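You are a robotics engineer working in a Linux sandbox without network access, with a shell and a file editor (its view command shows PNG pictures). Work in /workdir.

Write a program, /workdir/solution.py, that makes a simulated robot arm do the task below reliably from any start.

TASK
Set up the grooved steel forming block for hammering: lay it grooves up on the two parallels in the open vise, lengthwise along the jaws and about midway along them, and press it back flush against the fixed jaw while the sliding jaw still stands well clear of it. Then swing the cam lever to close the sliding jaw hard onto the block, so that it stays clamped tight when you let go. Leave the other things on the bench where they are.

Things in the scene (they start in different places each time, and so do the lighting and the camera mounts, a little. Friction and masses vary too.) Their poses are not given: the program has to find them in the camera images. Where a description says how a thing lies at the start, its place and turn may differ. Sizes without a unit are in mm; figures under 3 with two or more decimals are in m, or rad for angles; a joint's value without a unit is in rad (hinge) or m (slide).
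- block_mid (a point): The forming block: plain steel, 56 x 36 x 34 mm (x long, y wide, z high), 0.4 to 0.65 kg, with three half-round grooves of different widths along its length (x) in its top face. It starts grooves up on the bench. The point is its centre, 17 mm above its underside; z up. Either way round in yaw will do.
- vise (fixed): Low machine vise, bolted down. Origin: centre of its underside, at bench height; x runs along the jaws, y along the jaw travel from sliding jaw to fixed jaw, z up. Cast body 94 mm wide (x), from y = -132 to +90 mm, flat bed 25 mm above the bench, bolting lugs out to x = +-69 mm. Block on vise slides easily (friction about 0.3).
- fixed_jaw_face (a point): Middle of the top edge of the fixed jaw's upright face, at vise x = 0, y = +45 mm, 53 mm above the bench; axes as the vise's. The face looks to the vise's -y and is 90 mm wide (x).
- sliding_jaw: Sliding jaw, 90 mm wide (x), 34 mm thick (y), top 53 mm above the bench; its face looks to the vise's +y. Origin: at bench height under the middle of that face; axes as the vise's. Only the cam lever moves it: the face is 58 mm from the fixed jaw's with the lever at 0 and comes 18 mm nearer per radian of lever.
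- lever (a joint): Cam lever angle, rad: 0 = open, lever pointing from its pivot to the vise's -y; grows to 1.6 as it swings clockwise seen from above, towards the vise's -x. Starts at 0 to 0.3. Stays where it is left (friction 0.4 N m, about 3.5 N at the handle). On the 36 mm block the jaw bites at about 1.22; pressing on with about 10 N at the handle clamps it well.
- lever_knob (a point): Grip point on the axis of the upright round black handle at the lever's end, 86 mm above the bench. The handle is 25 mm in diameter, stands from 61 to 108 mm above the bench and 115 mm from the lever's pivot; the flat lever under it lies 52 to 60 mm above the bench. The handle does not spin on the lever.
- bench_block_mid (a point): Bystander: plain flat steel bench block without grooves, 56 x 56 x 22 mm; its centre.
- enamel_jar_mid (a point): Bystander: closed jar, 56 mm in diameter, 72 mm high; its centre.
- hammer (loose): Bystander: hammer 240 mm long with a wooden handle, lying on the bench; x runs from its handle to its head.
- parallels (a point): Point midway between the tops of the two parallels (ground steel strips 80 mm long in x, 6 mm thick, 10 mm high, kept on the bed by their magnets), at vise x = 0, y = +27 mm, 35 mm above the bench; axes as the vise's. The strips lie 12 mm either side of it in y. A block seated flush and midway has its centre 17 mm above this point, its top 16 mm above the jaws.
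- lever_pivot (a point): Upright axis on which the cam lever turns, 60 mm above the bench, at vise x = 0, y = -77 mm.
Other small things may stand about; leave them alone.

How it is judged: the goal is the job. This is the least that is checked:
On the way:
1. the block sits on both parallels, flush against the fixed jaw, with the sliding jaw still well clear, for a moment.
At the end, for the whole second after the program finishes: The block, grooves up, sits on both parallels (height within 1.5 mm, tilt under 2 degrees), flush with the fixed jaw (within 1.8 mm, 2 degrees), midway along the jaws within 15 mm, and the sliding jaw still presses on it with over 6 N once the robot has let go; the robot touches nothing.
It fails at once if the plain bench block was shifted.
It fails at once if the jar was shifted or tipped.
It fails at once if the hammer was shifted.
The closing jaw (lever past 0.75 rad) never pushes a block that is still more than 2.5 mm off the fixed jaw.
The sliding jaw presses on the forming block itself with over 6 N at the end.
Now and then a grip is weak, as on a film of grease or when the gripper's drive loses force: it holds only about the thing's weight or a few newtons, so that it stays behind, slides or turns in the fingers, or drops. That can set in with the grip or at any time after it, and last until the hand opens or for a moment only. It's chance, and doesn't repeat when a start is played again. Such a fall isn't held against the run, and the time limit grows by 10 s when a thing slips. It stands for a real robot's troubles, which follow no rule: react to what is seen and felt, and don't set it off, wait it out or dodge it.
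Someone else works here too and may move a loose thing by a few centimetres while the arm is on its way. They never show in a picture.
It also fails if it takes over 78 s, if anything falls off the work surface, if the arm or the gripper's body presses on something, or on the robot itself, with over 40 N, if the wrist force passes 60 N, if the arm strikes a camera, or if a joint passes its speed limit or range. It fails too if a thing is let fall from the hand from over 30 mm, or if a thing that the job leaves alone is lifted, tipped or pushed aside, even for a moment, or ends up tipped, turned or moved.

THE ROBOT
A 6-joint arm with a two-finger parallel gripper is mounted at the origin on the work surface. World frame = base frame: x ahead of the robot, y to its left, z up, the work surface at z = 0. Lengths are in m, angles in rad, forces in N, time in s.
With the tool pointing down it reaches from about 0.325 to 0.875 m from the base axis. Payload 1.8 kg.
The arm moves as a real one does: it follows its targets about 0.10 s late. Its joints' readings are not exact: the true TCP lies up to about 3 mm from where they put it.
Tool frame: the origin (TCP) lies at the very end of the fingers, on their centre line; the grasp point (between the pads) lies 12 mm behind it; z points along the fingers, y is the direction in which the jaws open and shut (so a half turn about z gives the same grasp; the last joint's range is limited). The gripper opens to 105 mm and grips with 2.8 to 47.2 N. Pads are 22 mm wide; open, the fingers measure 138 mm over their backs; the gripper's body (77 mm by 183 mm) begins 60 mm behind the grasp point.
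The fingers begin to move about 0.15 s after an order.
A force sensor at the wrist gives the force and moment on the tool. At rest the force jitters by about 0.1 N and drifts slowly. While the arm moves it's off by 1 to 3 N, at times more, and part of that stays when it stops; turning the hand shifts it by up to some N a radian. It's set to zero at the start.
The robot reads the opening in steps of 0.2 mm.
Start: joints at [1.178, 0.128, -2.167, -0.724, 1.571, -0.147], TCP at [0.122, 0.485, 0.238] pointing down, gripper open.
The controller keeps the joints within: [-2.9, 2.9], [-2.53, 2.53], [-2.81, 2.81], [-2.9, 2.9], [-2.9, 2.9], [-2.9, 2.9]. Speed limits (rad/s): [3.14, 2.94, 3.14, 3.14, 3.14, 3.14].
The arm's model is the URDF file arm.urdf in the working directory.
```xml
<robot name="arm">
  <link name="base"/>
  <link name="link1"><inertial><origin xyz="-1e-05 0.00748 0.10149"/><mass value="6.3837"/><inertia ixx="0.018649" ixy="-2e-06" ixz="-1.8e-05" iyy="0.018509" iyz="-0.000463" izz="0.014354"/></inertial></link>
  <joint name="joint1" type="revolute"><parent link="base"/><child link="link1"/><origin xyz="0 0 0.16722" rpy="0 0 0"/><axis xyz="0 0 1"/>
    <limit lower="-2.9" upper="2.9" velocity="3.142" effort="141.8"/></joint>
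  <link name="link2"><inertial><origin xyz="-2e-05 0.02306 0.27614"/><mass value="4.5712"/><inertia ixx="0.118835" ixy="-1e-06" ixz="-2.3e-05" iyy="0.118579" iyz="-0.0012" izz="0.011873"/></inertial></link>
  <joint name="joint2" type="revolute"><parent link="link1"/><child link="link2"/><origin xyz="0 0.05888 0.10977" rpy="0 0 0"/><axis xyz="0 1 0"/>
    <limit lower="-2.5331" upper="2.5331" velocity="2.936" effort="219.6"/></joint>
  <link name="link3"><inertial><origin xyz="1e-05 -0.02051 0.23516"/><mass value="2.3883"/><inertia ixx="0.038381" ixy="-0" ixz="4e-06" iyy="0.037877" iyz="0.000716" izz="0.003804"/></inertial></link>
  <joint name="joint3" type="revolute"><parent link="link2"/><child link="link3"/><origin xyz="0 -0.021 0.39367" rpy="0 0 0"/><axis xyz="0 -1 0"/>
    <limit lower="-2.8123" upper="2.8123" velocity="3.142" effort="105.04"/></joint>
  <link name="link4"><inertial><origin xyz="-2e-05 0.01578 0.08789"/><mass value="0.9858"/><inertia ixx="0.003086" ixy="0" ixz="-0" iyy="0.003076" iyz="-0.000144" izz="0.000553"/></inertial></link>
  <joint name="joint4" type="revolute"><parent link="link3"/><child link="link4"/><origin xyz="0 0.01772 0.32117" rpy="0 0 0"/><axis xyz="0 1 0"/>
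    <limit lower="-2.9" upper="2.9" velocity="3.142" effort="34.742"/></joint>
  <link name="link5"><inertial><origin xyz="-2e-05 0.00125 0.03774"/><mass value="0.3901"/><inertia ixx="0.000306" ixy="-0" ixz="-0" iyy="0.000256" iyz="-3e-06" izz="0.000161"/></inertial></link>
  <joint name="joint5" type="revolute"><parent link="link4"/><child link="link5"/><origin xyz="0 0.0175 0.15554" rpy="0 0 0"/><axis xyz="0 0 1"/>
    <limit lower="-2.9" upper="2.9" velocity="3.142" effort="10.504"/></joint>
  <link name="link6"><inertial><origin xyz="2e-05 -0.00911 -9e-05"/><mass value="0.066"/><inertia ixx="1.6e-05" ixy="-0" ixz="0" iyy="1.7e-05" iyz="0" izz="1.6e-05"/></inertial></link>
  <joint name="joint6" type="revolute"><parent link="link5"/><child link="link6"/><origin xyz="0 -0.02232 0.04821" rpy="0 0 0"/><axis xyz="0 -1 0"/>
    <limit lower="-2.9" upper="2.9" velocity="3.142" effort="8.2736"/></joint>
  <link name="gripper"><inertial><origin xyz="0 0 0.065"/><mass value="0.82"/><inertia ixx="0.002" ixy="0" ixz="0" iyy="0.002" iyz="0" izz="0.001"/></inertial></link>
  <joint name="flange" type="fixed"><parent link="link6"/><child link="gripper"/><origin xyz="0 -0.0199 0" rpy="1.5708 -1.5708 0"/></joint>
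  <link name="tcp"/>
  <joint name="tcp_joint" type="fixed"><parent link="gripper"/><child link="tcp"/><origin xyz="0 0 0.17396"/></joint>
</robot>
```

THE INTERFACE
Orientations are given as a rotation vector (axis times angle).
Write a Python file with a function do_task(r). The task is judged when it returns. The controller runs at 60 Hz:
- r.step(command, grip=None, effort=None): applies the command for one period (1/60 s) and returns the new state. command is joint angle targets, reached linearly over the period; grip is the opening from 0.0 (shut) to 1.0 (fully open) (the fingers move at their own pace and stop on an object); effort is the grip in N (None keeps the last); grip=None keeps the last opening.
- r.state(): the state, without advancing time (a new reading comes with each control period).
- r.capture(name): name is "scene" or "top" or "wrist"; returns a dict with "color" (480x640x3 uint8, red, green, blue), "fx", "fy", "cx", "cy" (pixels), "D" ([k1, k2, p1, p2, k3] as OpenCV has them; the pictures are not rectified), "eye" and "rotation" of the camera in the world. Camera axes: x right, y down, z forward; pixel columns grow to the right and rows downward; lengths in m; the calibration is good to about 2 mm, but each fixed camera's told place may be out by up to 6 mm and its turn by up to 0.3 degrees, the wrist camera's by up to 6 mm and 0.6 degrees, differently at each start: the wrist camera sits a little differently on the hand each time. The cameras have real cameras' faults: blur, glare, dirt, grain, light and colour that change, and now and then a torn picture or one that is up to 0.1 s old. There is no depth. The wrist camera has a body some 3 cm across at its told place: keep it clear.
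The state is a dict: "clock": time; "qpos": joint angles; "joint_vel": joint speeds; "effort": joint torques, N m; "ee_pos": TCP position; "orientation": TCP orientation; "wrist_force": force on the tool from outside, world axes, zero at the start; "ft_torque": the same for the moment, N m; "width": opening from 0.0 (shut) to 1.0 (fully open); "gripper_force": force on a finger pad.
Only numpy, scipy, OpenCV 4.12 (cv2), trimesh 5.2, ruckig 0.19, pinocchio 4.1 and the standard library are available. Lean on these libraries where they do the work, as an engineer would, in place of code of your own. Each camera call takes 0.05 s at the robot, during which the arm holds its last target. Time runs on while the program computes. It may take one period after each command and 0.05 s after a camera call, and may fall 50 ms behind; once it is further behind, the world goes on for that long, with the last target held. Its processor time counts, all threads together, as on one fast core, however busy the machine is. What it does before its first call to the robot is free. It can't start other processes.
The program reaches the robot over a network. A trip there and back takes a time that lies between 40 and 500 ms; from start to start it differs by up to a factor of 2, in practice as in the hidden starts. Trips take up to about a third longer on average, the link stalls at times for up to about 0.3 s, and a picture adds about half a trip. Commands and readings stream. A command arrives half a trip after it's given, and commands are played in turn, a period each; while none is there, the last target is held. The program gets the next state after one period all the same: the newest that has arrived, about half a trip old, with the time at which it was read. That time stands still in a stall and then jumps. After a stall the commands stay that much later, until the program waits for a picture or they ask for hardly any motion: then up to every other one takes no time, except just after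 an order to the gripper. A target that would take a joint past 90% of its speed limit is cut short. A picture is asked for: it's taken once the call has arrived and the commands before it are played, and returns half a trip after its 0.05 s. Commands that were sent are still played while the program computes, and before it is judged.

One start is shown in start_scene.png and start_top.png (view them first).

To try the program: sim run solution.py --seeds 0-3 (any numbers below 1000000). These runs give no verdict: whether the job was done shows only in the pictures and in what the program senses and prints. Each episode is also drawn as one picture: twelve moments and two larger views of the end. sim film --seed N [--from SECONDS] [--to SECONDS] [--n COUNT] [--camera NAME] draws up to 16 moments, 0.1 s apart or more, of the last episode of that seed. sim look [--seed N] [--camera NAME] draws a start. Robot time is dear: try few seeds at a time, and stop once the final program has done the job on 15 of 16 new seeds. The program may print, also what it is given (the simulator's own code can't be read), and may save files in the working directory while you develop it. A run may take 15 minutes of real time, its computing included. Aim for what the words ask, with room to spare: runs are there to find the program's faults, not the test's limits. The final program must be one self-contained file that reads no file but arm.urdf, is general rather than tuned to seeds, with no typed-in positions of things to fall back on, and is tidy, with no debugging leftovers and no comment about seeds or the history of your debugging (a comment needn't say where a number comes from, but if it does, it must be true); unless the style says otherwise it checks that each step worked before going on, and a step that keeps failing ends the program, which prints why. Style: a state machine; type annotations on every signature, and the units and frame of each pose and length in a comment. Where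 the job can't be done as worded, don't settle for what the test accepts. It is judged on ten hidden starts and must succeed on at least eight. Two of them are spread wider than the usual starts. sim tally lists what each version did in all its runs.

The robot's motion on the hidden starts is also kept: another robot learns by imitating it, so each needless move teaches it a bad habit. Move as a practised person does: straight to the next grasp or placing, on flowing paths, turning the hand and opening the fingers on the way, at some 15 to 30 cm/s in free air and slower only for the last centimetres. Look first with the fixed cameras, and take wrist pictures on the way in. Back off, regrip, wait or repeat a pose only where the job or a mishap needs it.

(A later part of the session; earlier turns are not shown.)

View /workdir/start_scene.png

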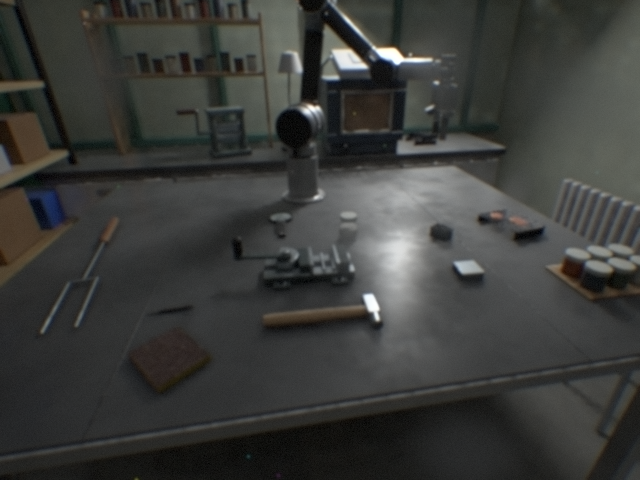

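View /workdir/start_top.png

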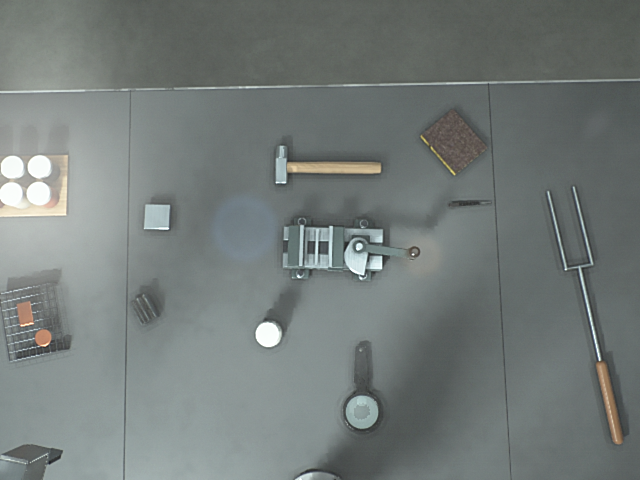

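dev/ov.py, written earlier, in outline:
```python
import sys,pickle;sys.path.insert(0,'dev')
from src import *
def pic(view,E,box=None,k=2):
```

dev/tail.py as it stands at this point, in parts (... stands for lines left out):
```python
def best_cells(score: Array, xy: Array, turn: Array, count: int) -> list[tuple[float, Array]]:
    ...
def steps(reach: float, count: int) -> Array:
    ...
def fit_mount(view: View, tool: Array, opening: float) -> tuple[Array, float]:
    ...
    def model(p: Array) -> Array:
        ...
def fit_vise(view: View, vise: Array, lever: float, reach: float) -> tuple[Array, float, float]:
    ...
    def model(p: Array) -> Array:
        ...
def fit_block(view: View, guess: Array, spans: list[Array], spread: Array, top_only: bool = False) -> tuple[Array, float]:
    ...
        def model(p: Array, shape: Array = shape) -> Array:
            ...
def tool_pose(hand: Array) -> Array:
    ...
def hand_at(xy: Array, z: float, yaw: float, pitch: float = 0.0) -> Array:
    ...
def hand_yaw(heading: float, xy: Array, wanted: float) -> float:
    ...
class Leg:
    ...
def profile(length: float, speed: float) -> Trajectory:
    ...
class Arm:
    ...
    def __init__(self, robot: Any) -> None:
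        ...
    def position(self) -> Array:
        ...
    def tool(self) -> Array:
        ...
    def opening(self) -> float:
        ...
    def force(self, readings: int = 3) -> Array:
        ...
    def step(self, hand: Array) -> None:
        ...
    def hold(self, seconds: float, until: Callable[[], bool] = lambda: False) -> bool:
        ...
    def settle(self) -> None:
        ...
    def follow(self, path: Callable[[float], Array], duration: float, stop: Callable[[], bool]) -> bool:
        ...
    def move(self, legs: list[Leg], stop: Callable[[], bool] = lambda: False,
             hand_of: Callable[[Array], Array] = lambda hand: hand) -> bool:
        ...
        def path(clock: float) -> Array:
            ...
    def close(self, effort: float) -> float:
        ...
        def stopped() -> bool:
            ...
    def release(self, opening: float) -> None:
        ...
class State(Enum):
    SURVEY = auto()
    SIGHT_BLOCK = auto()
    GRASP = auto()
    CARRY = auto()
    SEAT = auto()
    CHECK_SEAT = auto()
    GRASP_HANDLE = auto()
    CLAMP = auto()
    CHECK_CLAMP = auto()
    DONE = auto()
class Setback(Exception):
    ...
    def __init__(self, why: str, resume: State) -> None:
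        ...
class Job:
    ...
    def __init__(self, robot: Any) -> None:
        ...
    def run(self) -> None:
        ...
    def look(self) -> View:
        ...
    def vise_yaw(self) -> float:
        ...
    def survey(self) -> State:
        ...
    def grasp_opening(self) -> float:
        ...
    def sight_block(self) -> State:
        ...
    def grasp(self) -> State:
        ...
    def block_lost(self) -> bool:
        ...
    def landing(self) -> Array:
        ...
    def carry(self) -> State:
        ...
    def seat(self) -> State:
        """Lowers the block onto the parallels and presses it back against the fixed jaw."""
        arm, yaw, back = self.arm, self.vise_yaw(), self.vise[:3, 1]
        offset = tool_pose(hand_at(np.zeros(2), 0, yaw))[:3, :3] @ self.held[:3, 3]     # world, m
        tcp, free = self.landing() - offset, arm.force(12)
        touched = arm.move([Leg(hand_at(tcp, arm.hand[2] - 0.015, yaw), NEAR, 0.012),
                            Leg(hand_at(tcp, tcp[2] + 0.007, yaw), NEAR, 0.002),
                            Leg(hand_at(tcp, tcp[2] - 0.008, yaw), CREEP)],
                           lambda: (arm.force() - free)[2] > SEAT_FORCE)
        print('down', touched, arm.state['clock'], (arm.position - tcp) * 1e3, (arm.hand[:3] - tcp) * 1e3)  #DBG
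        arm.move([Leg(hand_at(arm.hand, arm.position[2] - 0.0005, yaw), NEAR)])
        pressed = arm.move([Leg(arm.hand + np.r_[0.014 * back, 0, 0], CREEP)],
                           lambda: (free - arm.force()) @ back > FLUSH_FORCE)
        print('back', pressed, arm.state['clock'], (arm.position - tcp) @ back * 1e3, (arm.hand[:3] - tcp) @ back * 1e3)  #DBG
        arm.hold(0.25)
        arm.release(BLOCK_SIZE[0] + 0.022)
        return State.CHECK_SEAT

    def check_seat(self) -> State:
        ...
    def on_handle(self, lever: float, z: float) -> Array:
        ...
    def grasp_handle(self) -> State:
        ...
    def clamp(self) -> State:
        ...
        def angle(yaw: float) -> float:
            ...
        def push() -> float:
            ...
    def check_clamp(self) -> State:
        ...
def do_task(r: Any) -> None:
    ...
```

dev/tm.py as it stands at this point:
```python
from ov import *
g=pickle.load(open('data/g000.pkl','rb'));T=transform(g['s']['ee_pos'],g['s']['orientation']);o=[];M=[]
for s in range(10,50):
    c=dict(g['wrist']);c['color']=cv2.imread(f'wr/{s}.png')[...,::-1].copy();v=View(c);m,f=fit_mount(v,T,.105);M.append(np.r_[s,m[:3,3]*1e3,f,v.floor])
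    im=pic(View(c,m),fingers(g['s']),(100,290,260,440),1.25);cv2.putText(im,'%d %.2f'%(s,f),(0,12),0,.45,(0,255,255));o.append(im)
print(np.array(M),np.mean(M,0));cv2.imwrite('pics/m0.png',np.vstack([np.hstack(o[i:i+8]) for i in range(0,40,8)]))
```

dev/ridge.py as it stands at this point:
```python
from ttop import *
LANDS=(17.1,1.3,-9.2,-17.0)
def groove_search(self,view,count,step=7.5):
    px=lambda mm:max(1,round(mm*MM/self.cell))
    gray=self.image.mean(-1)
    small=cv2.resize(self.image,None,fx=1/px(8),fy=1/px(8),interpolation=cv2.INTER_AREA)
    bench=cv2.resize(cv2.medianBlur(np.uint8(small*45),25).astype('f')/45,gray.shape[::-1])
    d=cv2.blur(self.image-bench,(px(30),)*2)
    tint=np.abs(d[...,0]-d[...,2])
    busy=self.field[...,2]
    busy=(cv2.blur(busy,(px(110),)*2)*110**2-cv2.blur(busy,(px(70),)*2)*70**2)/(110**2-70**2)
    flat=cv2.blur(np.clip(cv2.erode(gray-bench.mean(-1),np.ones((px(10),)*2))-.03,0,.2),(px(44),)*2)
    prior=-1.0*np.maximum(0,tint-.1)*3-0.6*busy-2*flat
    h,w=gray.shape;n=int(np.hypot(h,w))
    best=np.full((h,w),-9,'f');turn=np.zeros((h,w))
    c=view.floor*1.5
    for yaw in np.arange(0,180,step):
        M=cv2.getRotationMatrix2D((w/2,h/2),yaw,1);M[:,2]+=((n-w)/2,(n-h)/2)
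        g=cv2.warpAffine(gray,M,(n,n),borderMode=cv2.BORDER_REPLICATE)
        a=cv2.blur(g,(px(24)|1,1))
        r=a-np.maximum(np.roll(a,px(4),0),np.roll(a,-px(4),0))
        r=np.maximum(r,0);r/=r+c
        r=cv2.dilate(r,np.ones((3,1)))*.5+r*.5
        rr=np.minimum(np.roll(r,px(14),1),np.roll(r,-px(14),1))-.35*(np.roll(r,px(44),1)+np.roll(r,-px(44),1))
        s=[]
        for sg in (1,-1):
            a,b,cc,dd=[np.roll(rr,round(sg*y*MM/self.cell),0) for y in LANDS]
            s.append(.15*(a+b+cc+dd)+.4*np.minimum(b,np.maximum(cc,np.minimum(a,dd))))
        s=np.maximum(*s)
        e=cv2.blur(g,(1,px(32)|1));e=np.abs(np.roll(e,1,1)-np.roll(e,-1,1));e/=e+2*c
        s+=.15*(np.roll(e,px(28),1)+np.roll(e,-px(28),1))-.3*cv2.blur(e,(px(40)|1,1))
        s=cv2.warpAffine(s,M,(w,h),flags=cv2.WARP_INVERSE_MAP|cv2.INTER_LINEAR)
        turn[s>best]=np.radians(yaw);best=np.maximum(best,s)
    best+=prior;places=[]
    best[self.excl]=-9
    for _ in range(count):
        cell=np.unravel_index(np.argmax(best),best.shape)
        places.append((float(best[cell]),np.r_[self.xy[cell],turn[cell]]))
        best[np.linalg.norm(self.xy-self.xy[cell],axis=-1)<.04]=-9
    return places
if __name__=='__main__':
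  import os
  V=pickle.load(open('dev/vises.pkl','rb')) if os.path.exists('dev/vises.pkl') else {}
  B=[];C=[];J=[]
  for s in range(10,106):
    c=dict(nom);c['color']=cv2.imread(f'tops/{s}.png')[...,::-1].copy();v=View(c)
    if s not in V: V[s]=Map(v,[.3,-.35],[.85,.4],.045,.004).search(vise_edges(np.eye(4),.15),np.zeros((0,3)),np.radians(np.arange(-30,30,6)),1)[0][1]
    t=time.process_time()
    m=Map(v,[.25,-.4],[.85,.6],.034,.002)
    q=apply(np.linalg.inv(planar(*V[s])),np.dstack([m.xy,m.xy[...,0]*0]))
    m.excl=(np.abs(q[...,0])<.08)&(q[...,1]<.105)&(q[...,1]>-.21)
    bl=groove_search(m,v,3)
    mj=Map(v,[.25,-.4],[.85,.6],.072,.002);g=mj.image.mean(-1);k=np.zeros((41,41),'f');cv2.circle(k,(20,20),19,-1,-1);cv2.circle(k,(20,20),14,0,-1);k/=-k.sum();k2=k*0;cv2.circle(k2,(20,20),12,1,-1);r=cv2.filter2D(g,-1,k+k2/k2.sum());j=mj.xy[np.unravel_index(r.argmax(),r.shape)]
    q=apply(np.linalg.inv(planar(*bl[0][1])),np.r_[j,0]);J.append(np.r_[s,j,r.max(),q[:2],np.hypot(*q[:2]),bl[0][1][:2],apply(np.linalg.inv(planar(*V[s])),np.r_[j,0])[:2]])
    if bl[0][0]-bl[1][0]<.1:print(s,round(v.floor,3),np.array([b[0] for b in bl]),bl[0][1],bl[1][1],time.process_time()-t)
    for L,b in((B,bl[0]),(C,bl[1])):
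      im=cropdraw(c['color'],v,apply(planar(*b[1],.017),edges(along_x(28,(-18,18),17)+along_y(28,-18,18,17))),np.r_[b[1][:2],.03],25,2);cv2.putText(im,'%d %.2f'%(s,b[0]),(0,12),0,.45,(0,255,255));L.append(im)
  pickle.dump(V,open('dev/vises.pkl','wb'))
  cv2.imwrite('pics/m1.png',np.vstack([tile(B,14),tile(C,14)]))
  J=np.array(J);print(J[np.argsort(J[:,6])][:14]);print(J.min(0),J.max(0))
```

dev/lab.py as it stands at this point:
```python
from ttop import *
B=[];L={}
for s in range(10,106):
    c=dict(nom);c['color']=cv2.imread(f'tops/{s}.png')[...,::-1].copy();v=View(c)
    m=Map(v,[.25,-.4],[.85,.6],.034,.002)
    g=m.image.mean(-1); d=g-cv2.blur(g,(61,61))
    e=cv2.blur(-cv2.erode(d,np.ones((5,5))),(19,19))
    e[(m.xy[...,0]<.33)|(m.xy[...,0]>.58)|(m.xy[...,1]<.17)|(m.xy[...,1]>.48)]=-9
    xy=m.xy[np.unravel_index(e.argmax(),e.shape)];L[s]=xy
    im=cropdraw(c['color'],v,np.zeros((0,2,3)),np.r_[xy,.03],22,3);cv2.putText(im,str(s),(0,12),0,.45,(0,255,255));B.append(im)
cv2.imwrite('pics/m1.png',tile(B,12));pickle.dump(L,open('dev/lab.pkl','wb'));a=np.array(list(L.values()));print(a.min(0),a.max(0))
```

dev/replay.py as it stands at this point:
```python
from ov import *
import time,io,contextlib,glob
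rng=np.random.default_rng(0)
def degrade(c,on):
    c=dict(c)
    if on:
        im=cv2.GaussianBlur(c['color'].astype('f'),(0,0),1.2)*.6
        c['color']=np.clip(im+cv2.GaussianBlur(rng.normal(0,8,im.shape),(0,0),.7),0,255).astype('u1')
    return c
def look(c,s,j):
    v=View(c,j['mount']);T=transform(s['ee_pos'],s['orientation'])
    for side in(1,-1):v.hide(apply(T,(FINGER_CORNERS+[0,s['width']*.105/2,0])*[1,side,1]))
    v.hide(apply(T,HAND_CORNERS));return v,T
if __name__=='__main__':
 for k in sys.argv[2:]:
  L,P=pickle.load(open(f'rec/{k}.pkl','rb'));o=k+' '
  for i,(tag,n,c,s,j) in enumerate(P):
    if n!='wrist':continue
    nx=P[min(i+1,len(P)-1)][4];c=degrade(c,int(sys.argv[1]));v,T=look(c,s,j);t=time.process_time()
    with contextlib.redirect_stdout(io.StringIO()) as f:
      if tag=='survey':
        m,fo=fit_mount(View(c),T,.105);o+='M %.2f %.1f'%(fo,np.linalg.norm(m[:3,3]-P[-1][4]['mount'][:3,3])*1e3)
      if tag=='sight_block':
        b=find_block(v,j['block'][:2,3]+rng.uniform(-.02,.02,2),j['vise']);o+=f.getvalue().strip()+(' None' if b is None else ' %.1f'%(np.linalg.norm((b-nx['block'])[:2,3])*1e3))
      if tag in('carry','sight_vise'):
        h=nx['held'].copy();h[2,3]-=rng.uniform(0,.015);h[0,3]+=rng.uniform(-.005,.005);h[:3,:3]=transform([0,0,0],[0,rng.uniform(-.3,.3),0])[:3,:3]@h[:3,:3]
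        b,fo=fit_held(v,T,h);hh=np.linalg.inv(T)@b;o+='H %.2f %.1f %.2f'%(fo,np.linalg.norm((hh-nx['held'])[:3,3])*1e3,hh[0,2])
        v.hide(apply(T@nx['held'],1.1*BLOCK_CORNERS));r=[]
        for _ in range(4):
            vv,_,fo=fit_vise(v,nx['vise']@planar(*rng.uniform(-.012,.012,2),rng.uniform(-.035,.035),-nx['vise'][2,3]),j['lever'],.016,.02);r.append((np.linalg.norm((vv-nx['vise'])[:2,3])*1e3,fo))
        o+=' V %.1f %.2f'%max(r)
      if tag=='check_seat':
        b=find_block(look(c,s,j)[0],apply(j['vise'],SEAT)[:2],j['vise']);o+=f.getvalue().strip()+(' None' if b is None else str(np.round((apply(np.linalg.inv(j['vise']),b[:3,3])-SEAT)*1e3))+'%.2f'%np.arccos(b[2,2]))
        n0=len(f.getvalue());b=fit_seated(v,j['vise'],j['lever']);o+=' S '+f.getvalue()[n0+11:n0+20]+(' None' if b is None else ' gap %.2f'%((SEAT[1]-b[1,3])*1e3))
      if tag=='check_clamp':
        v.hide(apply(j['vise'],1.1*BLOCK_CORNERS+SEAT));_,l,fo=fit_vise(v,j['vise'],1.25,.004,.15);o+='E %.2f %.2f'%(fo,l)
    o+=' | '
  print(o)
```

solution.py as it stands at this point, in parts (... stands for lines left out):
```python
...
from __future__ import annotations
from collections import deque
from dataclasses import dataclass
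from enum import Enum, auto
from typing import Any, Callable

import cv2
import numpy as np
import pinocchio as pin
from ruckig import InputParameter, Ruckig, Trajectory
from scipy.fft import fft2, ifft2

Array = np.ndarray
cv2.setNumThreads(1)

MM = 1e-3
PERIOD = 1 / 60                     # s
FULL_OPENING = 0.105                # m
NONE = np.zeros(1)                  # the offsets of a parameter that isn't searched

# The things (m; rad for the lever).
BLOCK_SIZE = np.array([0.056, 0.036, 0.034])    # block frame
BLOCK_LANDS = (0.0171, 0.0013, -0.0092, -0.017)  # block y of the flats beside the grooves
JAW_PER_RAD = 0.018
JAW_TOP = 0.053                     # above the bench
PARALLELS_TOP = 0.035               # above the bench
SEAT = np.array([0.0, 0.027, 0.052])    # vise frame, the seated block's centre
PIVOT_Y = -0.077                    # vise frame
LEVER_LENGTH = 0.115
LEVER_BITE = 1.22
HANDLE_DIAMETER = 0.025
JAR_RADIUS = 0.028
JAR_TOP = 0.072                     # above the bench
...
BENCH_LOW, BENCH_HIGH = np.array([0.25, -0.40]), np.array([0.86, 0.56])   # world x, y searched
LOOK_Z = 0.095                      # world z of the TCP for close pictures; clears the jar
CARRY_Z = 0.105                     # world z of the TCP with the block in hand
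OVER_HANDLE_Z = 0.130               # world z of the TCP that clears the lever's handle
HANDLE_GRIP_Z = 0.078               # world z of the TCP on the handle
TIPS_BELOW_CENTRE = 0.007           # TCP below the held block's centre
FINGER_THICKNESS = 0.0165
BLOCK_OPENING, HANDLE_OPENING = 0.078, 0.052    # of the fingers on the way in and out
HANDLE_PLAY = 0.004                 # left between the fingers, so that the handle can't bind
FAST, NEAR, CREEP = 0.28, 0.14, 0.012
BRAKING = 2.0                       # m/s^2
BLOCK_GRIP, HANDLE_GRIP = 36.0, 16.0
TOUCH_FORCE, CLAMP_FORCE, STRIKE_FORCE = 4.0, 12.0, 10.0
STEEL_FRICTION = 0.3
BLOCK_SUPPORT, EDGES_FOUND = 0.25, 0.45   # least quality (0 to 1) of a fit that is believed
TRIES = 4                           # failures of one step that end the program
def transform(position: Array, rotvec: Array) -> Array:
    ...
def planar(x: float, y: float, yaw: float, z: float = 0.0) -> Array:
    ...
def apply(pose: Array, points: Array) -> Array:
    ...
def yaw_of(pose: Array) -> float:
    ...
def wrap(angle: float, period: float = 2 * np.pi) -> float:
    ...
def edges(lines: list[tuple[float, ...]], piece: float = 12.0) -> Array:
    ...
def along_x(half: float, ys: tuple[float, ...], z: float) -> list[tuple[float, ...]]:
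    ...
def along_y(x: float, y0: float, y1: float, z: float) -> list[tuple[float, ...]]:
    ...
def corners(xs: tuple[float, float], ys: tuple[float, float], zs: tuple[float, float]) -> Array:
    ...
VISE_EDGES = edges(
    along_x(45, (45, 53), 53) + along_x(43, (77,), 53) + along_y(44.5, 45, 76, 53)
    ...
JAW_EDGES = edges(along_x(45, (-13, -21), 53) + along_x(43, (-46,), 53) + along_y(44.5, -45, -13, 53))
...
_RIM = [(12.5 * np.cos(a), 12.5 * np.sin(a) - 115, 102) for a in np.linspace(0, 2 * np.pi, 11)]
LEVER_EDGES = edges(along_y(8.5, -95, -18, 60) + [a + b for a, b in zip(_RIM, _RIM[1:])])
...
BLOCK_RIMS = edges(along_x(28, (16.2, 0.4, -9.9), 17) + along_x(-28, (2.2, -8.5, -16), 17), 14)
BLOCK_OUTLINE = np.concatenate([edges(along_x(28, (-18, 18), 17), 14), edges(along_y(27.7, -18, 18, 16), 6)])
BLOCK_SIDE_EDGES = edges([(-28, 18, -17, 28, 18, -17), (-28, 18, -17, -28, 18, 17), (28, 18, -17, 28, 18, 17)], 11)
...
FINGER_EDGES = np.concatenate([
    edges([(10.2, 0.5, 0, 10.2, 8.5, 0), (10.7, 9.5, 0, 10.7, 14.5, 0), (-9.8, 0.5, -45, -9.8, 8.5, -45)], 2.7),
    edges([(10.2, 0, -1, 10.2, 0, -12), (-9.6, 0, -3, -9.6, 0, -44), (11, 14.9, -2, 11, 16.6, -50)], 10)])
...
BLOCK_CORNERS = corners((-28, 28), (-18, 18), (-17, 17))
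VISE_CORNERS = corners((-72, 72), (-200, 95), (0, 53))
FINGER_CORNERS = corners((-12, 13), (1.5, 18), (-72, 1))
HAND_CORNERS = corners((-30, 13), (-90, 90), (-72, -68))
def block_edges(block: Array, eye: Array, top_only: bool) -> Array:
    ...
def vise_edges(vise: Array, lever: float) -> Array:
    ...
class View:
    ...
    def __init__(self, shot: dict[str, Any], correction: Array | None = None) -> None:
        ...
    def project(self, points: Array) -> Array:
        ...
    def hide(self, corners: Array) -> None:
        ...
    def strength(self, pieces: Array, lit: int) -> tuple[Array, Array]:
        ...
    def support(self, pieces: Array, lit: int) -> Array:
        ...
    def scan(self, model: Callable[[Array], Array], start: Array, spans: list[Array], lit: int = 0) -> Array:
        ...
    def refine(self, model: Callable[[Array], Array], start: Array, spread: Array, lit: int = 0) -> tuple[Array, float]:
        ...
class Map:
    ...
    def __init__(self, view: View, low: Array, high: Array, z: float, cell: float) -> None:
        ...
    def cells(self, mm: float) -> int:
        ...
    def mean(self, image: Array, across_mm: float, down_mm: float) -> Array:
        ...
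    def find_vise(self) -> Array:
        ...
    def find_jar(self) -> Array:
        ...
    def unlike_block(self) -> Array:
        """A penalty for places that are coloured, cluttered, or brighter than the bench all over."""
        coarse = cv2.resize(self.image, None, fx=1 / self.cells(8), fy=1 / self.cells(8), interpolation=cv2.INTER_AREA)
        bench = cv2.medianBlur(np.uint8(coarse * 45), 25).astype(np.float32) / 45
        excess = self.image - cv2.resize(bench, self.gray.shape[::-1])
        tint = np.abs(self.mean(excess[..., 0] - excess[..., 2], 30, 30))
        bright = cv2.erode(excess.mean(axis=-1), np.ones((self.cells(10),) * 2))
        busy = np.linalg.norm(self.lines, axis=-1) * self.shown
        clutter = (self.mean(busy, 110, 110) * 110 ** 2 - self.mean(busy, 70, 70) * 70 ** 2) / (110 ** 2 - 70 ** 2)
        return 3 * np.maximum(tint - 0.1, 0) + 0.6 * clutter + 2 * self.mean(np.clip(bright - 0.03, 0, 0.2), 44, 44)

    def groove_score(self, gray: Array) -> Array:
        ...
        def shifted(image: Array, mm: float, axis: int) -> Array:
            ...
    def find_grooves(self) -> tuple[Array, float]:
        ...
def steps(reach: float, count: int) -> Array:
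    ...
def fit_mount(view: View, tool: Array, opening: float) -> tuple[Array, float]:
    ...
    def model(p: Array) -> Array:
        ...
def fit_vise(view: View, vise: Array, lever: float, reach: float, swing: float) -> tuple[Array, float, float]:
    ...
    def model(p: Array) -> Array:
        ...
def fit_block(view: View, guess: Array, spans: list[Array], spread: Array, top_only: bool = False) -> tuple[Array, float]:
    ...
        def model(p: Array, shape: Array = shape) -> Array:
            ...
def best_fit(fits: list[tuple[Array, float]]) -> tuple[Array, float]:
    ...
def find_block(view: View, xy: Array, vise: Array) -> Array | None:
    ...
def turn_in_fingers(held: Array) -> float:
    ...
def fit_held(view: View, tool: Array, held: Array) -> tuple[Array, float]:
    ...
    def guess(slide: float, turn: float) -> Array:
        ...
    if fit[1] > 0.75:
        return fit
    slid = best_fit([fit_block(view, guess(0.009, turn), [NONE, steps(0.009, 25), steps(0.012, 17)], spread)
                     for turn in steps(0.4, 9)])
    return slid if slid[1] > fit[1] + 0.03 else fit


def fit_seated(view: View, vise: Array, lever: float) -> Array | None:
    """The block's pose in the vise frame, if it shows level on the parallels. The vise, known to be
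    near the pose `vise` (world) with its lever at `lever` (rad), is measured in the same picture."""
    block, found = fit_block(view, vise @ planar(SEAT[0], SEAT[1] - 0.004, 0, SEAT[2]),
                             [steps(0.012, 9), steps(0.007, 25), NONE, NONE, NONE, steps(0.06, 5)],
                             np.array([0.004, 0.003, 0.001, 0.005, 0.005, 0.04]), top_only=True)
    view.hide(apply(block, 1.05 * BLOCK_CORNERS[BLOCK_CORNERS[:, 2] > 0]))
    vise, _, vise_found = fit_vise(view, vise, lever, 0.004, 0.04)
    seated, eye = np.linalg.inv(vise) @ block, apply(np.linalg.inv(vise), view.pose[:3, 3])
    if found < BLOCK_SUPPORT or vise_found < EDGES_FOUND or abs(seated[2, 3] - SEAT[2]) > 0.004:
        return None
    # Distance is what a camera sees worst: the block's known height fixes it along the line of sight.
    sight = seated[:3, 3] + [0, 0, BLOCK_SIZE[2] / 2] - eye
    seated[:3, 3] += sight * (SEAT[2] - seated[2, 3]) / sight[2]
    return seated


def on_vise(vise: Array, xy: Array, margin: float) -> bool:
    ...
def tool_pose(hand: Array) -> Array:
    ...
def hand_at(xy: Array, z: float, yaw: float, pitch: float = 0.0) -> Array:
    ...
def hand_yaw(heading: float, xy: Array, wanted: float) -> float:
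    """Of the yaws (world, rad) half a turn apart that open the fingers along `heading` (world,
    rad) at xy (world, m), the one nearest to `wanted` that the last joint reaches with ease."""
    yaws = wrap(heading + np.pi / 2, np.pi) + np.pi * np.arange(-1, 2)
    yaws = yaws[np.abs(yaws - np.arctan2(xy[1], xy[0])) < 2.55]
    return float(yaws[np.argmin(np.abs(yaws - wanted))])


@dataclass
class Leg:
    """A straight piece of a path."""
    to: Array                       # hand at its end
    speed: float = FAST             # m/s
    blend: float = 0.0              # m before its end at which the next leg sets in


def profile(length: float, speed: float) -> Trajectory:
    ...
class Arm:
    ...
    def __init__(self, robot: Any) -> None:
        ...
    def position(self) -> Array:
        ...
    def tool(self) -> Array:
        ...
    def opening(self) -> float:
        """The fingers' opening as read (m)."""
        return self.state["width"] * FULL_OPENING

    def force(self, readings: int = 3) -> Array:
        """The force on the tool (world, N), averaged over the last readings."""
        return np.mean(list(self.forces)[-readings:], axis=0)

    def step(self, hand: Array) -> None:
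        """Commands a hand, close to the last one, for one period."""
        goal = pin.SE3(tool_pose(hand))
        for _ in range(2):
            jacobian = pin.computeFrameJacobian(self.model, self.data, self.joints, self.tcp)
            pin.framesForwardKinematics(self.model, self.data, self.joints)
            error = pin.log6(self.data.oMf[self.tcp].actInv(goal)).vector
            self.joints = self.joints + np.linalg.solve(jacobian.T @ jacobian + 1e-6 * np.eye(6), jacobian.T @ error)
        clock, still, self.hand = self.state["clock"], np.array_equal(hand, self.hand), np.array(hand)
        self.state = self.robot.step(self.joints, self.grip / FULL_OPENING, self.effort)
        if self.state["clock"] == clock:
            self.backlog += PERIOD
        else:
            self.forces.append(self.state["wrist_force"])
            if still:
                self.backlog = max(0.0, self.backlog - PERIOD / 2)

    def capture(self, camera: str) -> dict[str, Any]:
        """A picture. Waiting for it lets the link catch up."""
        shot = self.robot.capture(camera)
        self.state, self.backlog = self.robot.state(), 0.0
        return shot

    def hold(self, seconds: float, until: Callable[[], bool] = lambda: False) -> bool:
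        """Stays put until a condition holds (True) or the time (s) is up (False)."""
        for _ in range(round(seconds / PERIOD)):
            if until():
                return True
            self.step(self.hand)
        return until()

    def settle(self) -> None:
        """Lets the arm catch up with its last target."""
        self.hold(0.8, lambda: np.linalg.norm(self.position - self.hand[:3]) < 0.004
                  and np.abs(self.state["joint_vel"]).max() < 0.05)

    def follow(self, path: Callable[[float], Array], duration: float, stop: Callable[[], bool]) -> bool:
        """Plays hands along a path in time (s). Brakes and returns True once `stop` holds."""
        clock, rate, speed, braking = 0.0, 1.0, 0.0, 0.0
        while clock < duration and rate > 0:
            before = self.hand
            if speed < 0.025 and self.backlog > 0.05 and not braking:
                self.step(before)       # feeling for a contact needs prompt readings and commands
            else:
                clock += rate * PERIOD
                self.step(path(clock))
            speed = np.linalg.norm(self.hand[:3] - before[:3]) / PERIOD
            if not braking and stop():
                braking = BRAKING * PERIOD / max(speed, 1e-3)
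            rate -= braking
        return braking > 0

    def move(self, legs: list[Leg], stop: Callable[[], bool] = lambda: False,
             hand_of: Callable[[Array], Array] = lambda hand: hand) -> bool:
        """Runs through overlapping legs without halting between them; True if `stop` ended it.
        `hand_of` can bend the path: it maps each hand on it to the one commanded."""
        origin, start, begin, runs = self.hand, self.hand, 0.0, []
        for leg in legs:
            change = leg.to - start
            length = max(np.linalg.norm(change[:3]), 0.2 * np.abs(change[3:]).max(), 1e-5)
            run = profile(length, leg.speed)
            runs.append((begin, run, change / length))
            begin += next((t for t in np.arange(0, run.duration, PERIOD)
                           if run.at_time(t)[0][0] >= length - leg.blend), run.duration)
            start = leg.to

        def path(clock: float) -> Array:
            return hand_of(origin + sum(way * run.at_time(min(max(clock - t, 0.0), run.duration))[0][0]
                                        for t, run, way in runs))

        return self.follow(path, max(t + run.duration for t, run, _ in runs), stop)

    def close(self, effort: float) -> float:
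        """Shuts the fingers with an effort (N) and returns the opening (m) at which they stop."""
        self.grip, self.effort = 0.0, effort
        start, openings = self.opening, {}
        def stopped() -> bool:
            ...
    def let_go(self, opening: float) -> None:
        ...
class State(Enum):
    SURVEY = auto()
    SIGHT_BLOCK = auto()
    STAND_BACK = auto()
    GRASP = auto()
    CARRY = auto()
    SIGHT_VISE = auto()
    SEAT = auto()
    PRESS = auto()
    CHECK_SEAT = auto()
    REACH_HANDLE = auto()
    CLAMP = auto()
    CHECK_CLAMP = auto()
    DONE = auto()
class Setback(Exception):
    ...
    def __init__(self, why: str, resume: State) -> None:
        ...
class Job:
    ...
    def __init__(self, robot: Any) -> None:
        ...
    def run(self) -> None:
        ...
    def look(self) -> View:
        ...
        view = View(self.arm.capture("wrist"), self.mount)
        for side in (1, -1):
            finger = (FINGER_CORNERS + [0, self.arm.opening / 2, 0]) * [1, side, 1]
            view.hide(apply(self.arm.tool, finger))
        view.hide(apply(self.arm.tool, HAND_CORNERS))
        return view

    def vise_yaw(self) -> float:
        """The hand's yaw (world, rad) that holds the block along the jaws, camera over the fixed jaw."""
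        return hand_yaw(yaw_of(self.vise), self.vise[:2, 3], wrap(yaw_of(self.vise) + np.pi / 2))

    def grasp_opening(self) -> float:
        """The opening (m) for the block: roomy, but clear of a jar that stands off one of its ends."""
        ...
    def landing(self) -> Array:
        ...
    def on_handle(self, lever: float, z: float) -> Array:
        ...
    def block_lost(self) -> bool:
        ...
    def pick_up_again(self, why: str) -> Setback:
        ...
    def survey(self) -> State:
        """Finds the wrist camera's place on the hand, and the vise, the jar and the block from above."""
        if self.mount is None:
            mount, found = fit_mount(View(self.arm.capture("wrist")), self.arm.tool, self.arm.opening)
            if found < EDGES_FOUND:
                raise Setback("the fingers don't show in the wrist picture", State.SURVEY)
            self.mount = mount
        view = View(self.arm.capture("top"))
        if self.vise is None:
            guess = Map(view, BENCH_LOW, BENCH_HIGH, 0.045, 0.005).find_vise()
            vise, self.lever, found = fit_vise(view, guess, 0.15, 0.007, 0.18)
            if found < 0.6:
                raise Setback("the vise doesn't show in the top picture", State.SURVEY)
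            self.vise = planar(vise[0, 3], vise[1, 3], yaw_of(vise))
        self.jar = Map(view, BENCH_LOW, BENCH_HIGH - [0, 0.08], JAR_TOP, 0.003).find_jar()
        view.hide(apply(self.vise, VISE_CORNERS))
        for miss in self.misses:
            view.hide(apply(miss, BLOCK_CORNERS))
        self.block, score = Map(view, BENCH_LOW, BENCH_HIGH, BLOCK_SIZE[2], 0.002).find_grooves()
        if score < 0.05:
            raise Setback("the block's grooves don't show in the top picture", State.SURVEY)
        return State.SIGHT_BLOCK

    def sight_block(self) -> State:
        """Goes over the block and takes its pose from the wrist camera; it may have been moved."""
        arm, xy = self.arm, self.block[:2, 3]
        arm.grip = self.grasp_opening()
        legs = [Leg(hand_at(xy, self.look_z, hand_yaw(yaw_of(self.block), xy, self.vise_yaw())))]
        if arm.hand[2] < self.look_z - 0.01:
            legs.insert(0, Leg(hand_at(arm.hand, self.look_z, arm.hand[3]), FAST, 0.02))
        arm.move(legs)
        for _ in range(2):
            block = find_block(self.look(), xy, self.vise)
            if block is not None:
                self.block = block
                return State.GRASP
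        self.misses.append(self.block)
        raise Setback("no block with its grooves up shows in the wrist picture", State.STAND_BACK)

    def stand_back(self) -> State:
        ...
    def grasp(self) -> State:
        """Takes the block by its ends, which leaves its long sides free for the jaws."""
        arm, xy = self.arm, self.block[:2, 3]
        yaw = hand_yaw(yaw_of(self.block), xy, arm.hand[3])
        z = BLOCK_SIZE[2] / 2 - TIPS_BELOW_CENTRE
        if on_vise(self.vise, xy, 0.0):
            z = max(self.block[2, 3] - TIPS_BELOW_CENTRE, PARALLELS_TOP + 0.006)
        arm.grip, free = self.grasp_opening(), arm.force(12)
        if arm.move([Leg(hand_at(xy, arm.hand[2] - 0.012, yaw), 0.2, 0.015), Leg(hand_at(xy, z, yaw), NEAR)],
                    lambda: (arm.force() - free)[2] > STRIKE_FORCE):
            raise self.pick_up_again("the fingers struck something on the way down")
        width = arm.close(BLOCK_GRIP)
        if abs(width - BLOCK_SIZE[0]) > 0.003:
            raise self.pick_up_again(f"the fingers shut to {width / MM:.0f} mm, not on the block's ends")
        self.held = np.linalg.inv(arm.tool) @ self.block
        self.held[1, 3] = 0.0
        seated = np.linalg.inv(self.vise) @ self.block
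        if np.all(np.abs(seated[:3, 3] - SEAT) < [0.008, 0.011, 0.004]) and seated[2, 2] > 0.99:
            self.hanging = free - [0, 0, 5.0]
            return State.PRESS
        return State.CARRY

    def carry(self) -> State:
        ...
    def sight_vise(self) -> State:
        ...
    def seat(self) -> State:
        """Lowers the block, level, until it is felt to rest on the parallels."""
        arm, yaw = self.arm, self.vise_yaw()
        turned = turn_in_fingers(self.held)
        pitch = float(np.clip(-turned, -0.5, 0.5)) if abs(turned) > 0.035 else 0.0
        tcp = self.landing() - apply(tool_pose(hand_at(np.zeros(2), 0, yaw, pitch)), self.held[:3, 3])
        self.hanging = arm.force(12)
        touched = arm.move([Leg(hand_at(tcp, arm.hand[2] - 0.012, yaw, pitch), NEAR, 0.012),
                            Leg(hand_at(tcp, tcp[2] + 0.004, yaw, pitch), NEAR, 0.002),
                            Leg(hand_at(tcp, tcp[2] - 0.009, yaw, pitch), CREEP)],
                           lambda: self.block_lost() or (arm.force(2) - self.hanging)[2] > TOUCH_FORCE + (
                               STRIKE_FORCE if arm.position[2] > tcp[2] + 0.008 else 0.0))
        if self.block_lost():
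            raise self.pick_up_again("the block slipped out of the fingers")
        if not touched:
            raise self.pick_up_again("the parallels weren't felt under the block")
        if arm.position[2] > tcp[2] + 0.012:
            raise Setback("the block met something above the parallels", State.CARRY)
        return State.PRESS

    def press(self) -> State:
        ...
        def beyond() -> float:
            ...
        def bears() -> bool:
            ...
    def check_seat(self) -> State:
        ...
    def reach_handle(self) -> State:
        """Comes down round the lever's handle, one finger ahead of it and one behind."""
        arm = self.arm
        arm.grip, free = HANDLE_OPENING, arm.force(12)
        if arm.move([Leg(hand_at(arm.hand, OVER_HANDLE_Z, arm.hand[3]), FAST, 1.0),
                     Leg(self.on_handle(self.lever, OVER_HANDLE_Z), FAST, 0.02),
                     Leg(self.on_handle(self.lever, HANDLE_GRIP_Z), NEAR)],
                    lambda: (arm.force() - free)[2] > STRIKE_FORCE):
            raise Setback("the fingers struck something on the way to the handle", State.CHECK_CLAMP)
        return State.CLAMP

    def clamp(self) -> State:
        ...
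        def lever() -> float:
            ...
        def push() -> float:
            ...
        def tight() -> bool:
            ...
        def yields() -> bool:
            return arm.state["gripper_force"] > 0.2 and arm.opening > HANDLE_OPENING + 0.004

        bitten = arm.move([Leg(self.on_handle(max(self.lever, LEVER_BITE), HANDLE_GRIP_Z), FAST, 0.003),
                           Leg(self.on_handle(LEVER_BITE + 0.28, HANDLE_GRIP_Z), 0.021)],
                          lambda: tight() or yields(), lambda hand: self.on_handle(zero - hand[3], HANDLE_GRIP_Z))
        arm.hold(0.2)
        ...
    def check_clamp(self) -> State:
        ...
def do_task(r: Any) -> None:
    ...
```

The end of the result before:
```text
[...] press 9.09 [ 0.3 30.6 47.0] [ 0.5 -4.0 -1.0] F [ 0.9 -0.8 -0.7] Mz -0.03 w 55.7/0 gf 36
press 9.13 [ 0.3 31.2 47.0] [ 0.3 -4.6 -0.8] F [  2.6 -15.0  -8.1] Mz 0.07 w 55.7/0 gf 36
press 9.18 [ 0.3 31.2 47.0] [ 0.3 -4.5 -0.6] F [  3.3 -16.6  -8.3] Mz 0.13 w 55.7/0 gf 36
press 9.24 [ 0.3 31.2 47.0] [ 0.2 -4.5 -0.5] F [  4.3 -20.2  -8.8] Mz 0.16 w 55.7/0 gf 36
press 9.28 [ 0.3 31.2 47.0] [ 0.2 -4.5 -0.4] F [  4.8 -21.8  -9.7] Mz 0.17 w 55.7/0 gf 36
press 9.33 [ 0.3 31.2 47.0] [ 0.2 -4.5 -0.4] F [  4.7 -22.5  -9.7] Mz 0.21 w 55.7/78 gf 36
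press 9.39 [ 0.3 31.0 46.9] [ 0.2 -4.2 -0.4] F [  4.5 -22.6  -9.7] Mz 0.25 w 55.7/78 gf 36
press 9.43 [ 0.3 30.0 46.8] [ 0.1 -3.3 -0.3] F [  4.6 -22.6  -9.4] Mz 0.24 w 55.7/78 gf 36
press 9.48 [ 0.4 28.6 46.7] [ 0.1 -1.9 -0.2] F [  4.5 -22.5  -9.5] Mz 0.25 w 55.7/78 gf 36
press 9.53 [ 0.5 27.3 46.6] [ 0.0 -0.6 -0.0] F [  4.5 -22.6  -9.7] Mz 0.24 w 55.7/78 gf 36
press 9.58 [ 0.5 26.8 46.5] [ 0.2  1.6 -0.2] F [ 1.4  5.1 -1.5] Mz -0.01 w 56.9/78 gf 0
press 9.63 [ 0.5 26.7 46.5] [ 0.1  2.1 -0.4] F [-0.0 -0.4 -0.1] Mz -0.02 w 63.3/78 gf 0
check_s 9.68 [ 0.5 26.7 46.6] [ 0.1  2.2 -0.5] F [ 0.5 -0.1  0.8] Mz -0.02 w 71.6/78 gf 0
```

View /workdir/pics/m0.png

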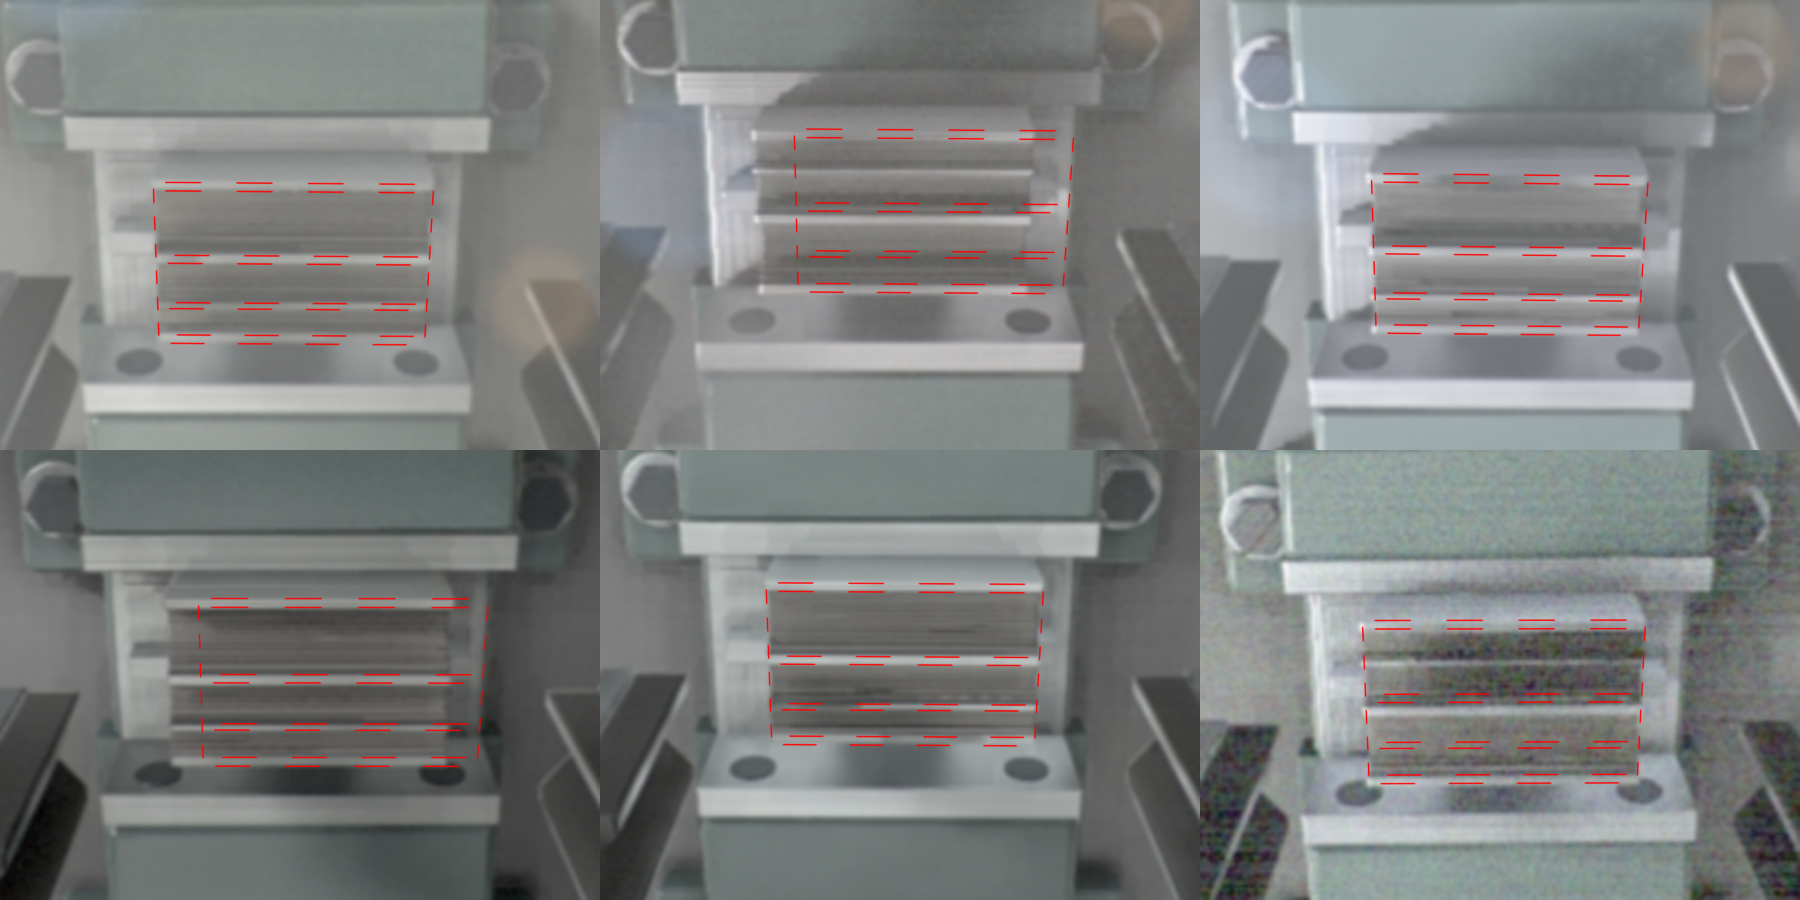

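```bash
cd /workdir; python3 - <<'E'
s=open('dev/src.py').read()
def rep(a,b,n=1):
    global s
    assert s.count(a)==n,(s.count(a),a); s=s.replace(a,b)
a=s.index("    def follow(");b=s.index("        origin, start, begin, runs")
s=s[:a]+'''    def follow(self, path: Callable[[float], Array], duration: float, stop: Condition, wait: Condition) -> bool:
        """Plays hands along a path in time (s). Slows to a halt while `wait` holds (for 1.5 s at
        most); brakes for good and returns True once `stop` holds."""
        clock, rate, waited, stopping = 0.0, 1.0, 0.0, False
        while clock < duration and (rate > 0 or not stopping):
            ahead = path(clock + PERIOD)
            speed = max(np.linalg.norm(ahead[:3] - path(clock)[:3]) / PERIOD, 1e-3)
            late = speed < 0.025 and self.backlog > 0.05    # feeling for a contact needs a prompt link
            waiting = wait() and waited < 1.5
            waited += waiting * PERIOD
            change = -BRAKING if stopping or late or waiting else BRAKING / 2
            rate = float(np.clip(rate + change * PERIOD / speed, 0, 1))
            clock += rate * PERIOD
            self.step(ahead if rate == 1 else path(clock))
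            stopping = stopping or stop()
        return stopping

    def move(self, legs: list[Leg], stop: Condition = never, wait: Condition = never,
             hand_of: Callable[[Array], Array] = lambda hand: hand) -> bool:
        """Runs through overlapping legs without halting between them; True if `stop` ended it.
        `hand_of` can bend the path: it maps each hand on it to the one commanded."""
'''+s[b:]
rep("for t, run, _ in runs), stop)","for t, run, _ in runs), stop, wait)")
rep("until: Callable[[], bool] = lambda: False)","until: Condition = never)")
rep("Array = np.ndarray\n","Array = np.ndarray\nCondition = Callable[[], bool]\n")
rep('''@dataclass
class Leg''','''def never() -> bool:
    """The condition that doesn't hold."""
    return False


@dataclass
class Leg''')
rep('''    def step(self, hand''','''    def off_line(self, xy: Array, below: float, slack: float) -> Condition:
        """The condition that the hand is being sent below a world height (m) while it's still more
        than `slack` m beside the upright line through xy (world, m): its joints stick for a while."""
        return lambda: below - 0.012 < self.hand[2] < below and np.linalg.norm(self.position[:2] - xy[:2]) > slack

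    def step(self, hand''')
rep("lambda: tight() or yields(), lambda hand:","lambda: tight() or yields(),\n                          hand_of=lambda hand:")
rep('''                    lambda: (arm.force() - free)[2] > STRIKE_FORCE):
            raise self.pick_up_again("the fingers struck''','''                    lambda: (arm.force() - free)[2] > STRIKE_FORCE, arm.off_line(xy, z + 0.036, 0.005)):
            raise self.pick_up_again("the fingers struck''')
a=s.index("        touched = arm.move(");b=s.index("        print('down'")
s=s[:a]+'''
        def touches() -> bool:
            limit = TOUCH_FORCE if arm.position[2] < tcp[2] + 0.008 else STRIKE_FORCE
            return (arm.force(2) - self.hanging)[2] > limit

        touched = arm.move([Leg(hand_at(tcp, arm.hand[2] - 0.010, yaw, pitch), NEAR, 0.010),
                            Leg(hand_at(tcp, tcp[2] + 0.005, yaw, pitch), NEAR, 0.002),
                            Leg(hand_at(tcp, tcp[2] - 0.010, yaw, pitch), CREEP)],
                           lambda: self.block_lost() or touches(),
                           arm.off_line(tcp, tcp[2] + JAW_TOP - PARALLELS_TOP + 0.010, 0.004))
'''+s[b:]
rep('''def fit_seated(view: View, vise: Array, lever: float) -> Array | None:
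    """The block's pose in the vise frame, if it shows level on the parallels. The vise, known to be
    near the pose `vise` (world) with its lever at `lever` (rad), is measured in the same picture."""
    block, found = fit_block(view, vise @ planar(SEAT[0], SEAT[1] - 0.004, 0, SEAT[2]),
                             [steps(0.012, 9),''','''def fit_seated(view: View, vise: Array, lever: float, along: float) -> Array | None:
    """The block's pose in the vise frame, if it shows level on the parallels near x = `along` (vise
    frame, m). The vise, known to be near the pose `vise` (world) with its lever at `lever` (rad),
    is measured in the same picture."""
    block, found = fit_block(view, vise @ planar(along, SEAT[1] - 0.004, 0, SEAT[2]),
                             [steps(0.003, 7),''')
rep('''        for _ in range(2):
            seated = fit_seated(self.look(), self.vise, self.lever)''','''        for _ in range(2):
            seated = fit_seated(self.look(), self.vise, self.lever, (np.linalg.inv(self.vise) @ self.block)[0, 3])''')
rep('''        return 3 * np.maximum(tint - 0.1, 0) + 0.6 * clutter + 2 * self.mean(np.clip(bright - 0.03, 0, 0.2), 44, 44)''',
'''        contrast = self.mean(np.minimum(np.abs(self.mean(excess.mean(axis=-1), 8, 8)), 0.12), 70, 70)
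        return (3 * np.maximum(tint - 0.1, 0) + 0.6 * clutter + 2 * self.mean(np.clip(bright - 0.03, 0, 0.2), 44, 44)
                + 3 * np.maximum(0.05 - contrast, 0))''')
rep("coloured, cluttered, or brighter than the bench all over.","coloured, cluttered, bright all over, or just bare bench.")
a=s.index("        self.jar = Map(");b=s.index("        return State.SIGHT_BLOCK\n",a)
s=s[:a]+'''        self.jar = Map(view, BENCH_LOW, BENCH_HIGH - [0, 0.08], JAR_TOP, 0.003).find_jar()
        self.block, score = self.spot_block(view)
        if score < 0.2:     # faint grooves: average the grain away
            pictures = [shot["color"]] + [self.arm.capture("top")["color"] for _ in range(4)]
            self.block, score = self.spot_block(View({**shot, "color": np.mean(pictures, axis=0)}))
        if score < 0.05:
            raise Setback("the block's grooves don't show in the top picture", State.SURVEY)
'''+s[b:]
rep('''        view = View(self.arm.capture("top"))
''','''        shot = self.arm.capture("top")
        view = View(shot)
''')
rep('''    def vise_yaw(self)''','''    def spot_block(self, view: View) -> tuple[Array, float]:
        """The block's likeliest pose (world) on the bench in a top view, and its score."""
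        view.hide(apply(self.vise, VISE_CORNERS))
        for miss in self.misses:
            view.hide(apply(miss, BLOCK_CORNERS))
        b = Map(view, BENCH_LOW, BENCH_HIGH, BLOCK_SIZE[2], 0.002).find_grooves(); print('top block', b[0][:2, 3], round(b[1], 2), self.jar)  #DBG
        return Map(view, BENCH_LOW, BENCH_HIGH, BLOCK_SIZE[2], 0.002).find_grooves()

    def vise_yaw(self)''')
s=s.replace("round(b[1], 2), self.jar)  #DBG","round(b[1], 2), self.jar); return b  #DBG")
open('dev/src.py','w').write(s)
E
sed -i "s/b=fit_seated(v,j\['vise'\],j\['lever'\])/b=fit_seated(v,j['vise'],j['lever'],0.001)/" dev/replay.py
cat > dev/ttop2.py <<'E'
from ov import *
nom=pickle.load(open('data/g000.pkl','rb'))['top'];V=pickle.load(open('dev/vises.pkl','rb'))
def two(c,vise):
    v=View(c);v.hide(apply(vise,VISE_CORNERS));b,s=Map(v,BENCH_LOW,BENCH_HIGH,.034,.002).find_grooves()
    v.hide(apply(b,2*BLOCK_CORNERS));b2,s2=Map(v,BENCH_LOW,BENCH_HIGH,.034,.002).find_grooves();return b[:2,3],round(s,2),b2[:2,3],round(s2,2)
m=[]
for s in range(10,106):
    c=dict(nom);c['color']=cv2.imread(f'tops/{s}.png')[...,::-1].copy();r=two(c,planar(*V[s]));m.append(r[3])
    if r[1]-r[3]<.1 or r[1]<.2 or r[3]>.2 or not(.3<r[0][0]<.66 and .1<r[0][1]<.45):print(s,r)
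print(np.percentile(m,[50,90,100]))
L,P=pickle.load(open('rec/18.pkl','rb'));T=[p[2] for p in P if p[1]=='top']
for c in T:print(two(c,P[-1][4]['vise']))
print(two({**T[0],'color':np.mean([c['color'] for c in T[1:]],0)},P[-1][4]['vise']))
E
python3 dev/ttop2.py
```

```text
13 (array([0.334, 0.322]), 0.18, array([ 0.834, -0.314]), 0.09)
14 (array([0.41 , 0.194]), 0.18, array([0.33 , 0.442]), 0.09)
24 (array([0.546, 0.304]), 0.66, array([0.73 , 0.008]), 0.21)
25 (array([0.474, 0.136]), 0.23, array([ 0.34 , -0.114]), 0.18)
37 (array([ 0.744, -0.366]), 0.19, array([ 0.668, -0.298]), 0.17)
38 (array([0.56 , 0.254]), 0.46, array([ 0.326, -0.112]), 0.29)
44 (array([0.548, 0.236]), 0.29, array([ 0.264, -0.116]), 0.2)
46 (array([0.55, 0.26]), 0.32, array([0.394, 0.536]), 0.28)
48 (array([0.606, 0.202]), 0.67, array([ 0.76 , -0.368]), 0.22)
52 (array([0.54 , 0.256]), 0.73, array([ 0.302, -0.092]), 0.26)
57 (array([0.408, 0.304]), 0.4, array([ 0.264, -0.126]), 0.24)
69 (array([0.438, 0.294]), 0.18, array([ 0.63 , -0.194]), 0.12)
73 (array([0.444, 0.3  ]), 0.63, array([ 0.762, -0.374]), 0.22)
76 (array([0.436, 0.238]), 0.12, array([ 0.814, -0.378]), 0.09)
81 (array([0.382, 0.344]), 0.19, array([0.284, 0.378]), 0.09)
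85 (array([0.59, 0.37]), 0.22, array([ 0.286, -0.11 ]), 0.17)
90 (array([ 0.748, -0.332]), 0.22, array([ 0.268, -0.092]), 0.21)
97 (array([0.564, 0.276]), 0.22, array([ 0.774, -0.346]), 0.14)
100 (array([0.512, 0.262]), 0.18, array([ 0.758, -0.332]), 0.14)
102 (array([0.414, 0.174]), 0.18, array([ 0.32 , -0.102]), 0.16)
103 (array([0.466, 0.122]), 0.21, array([ 0.776, -0.34 ]), 0.12)
[0.13 0.2  0.29]
(array([0.44 , 0.246]), 0.12, array([ 0.264, -0.102]), 0.12)
(array([ 0.826, -0.304]), 0.15, array([0.444, 0.264]), 0.13)
(array([ 0.33 , -0.092]), 0.1, array([ 0.822, -0.28 ]), 0.1)
(array([0.446, 0.258]), 0.13, array([ 0.638, -0.336]), 0.1)
(array([0.444, 0.264]), 0.12, array([0.444, 0.194]), 0.1)
```

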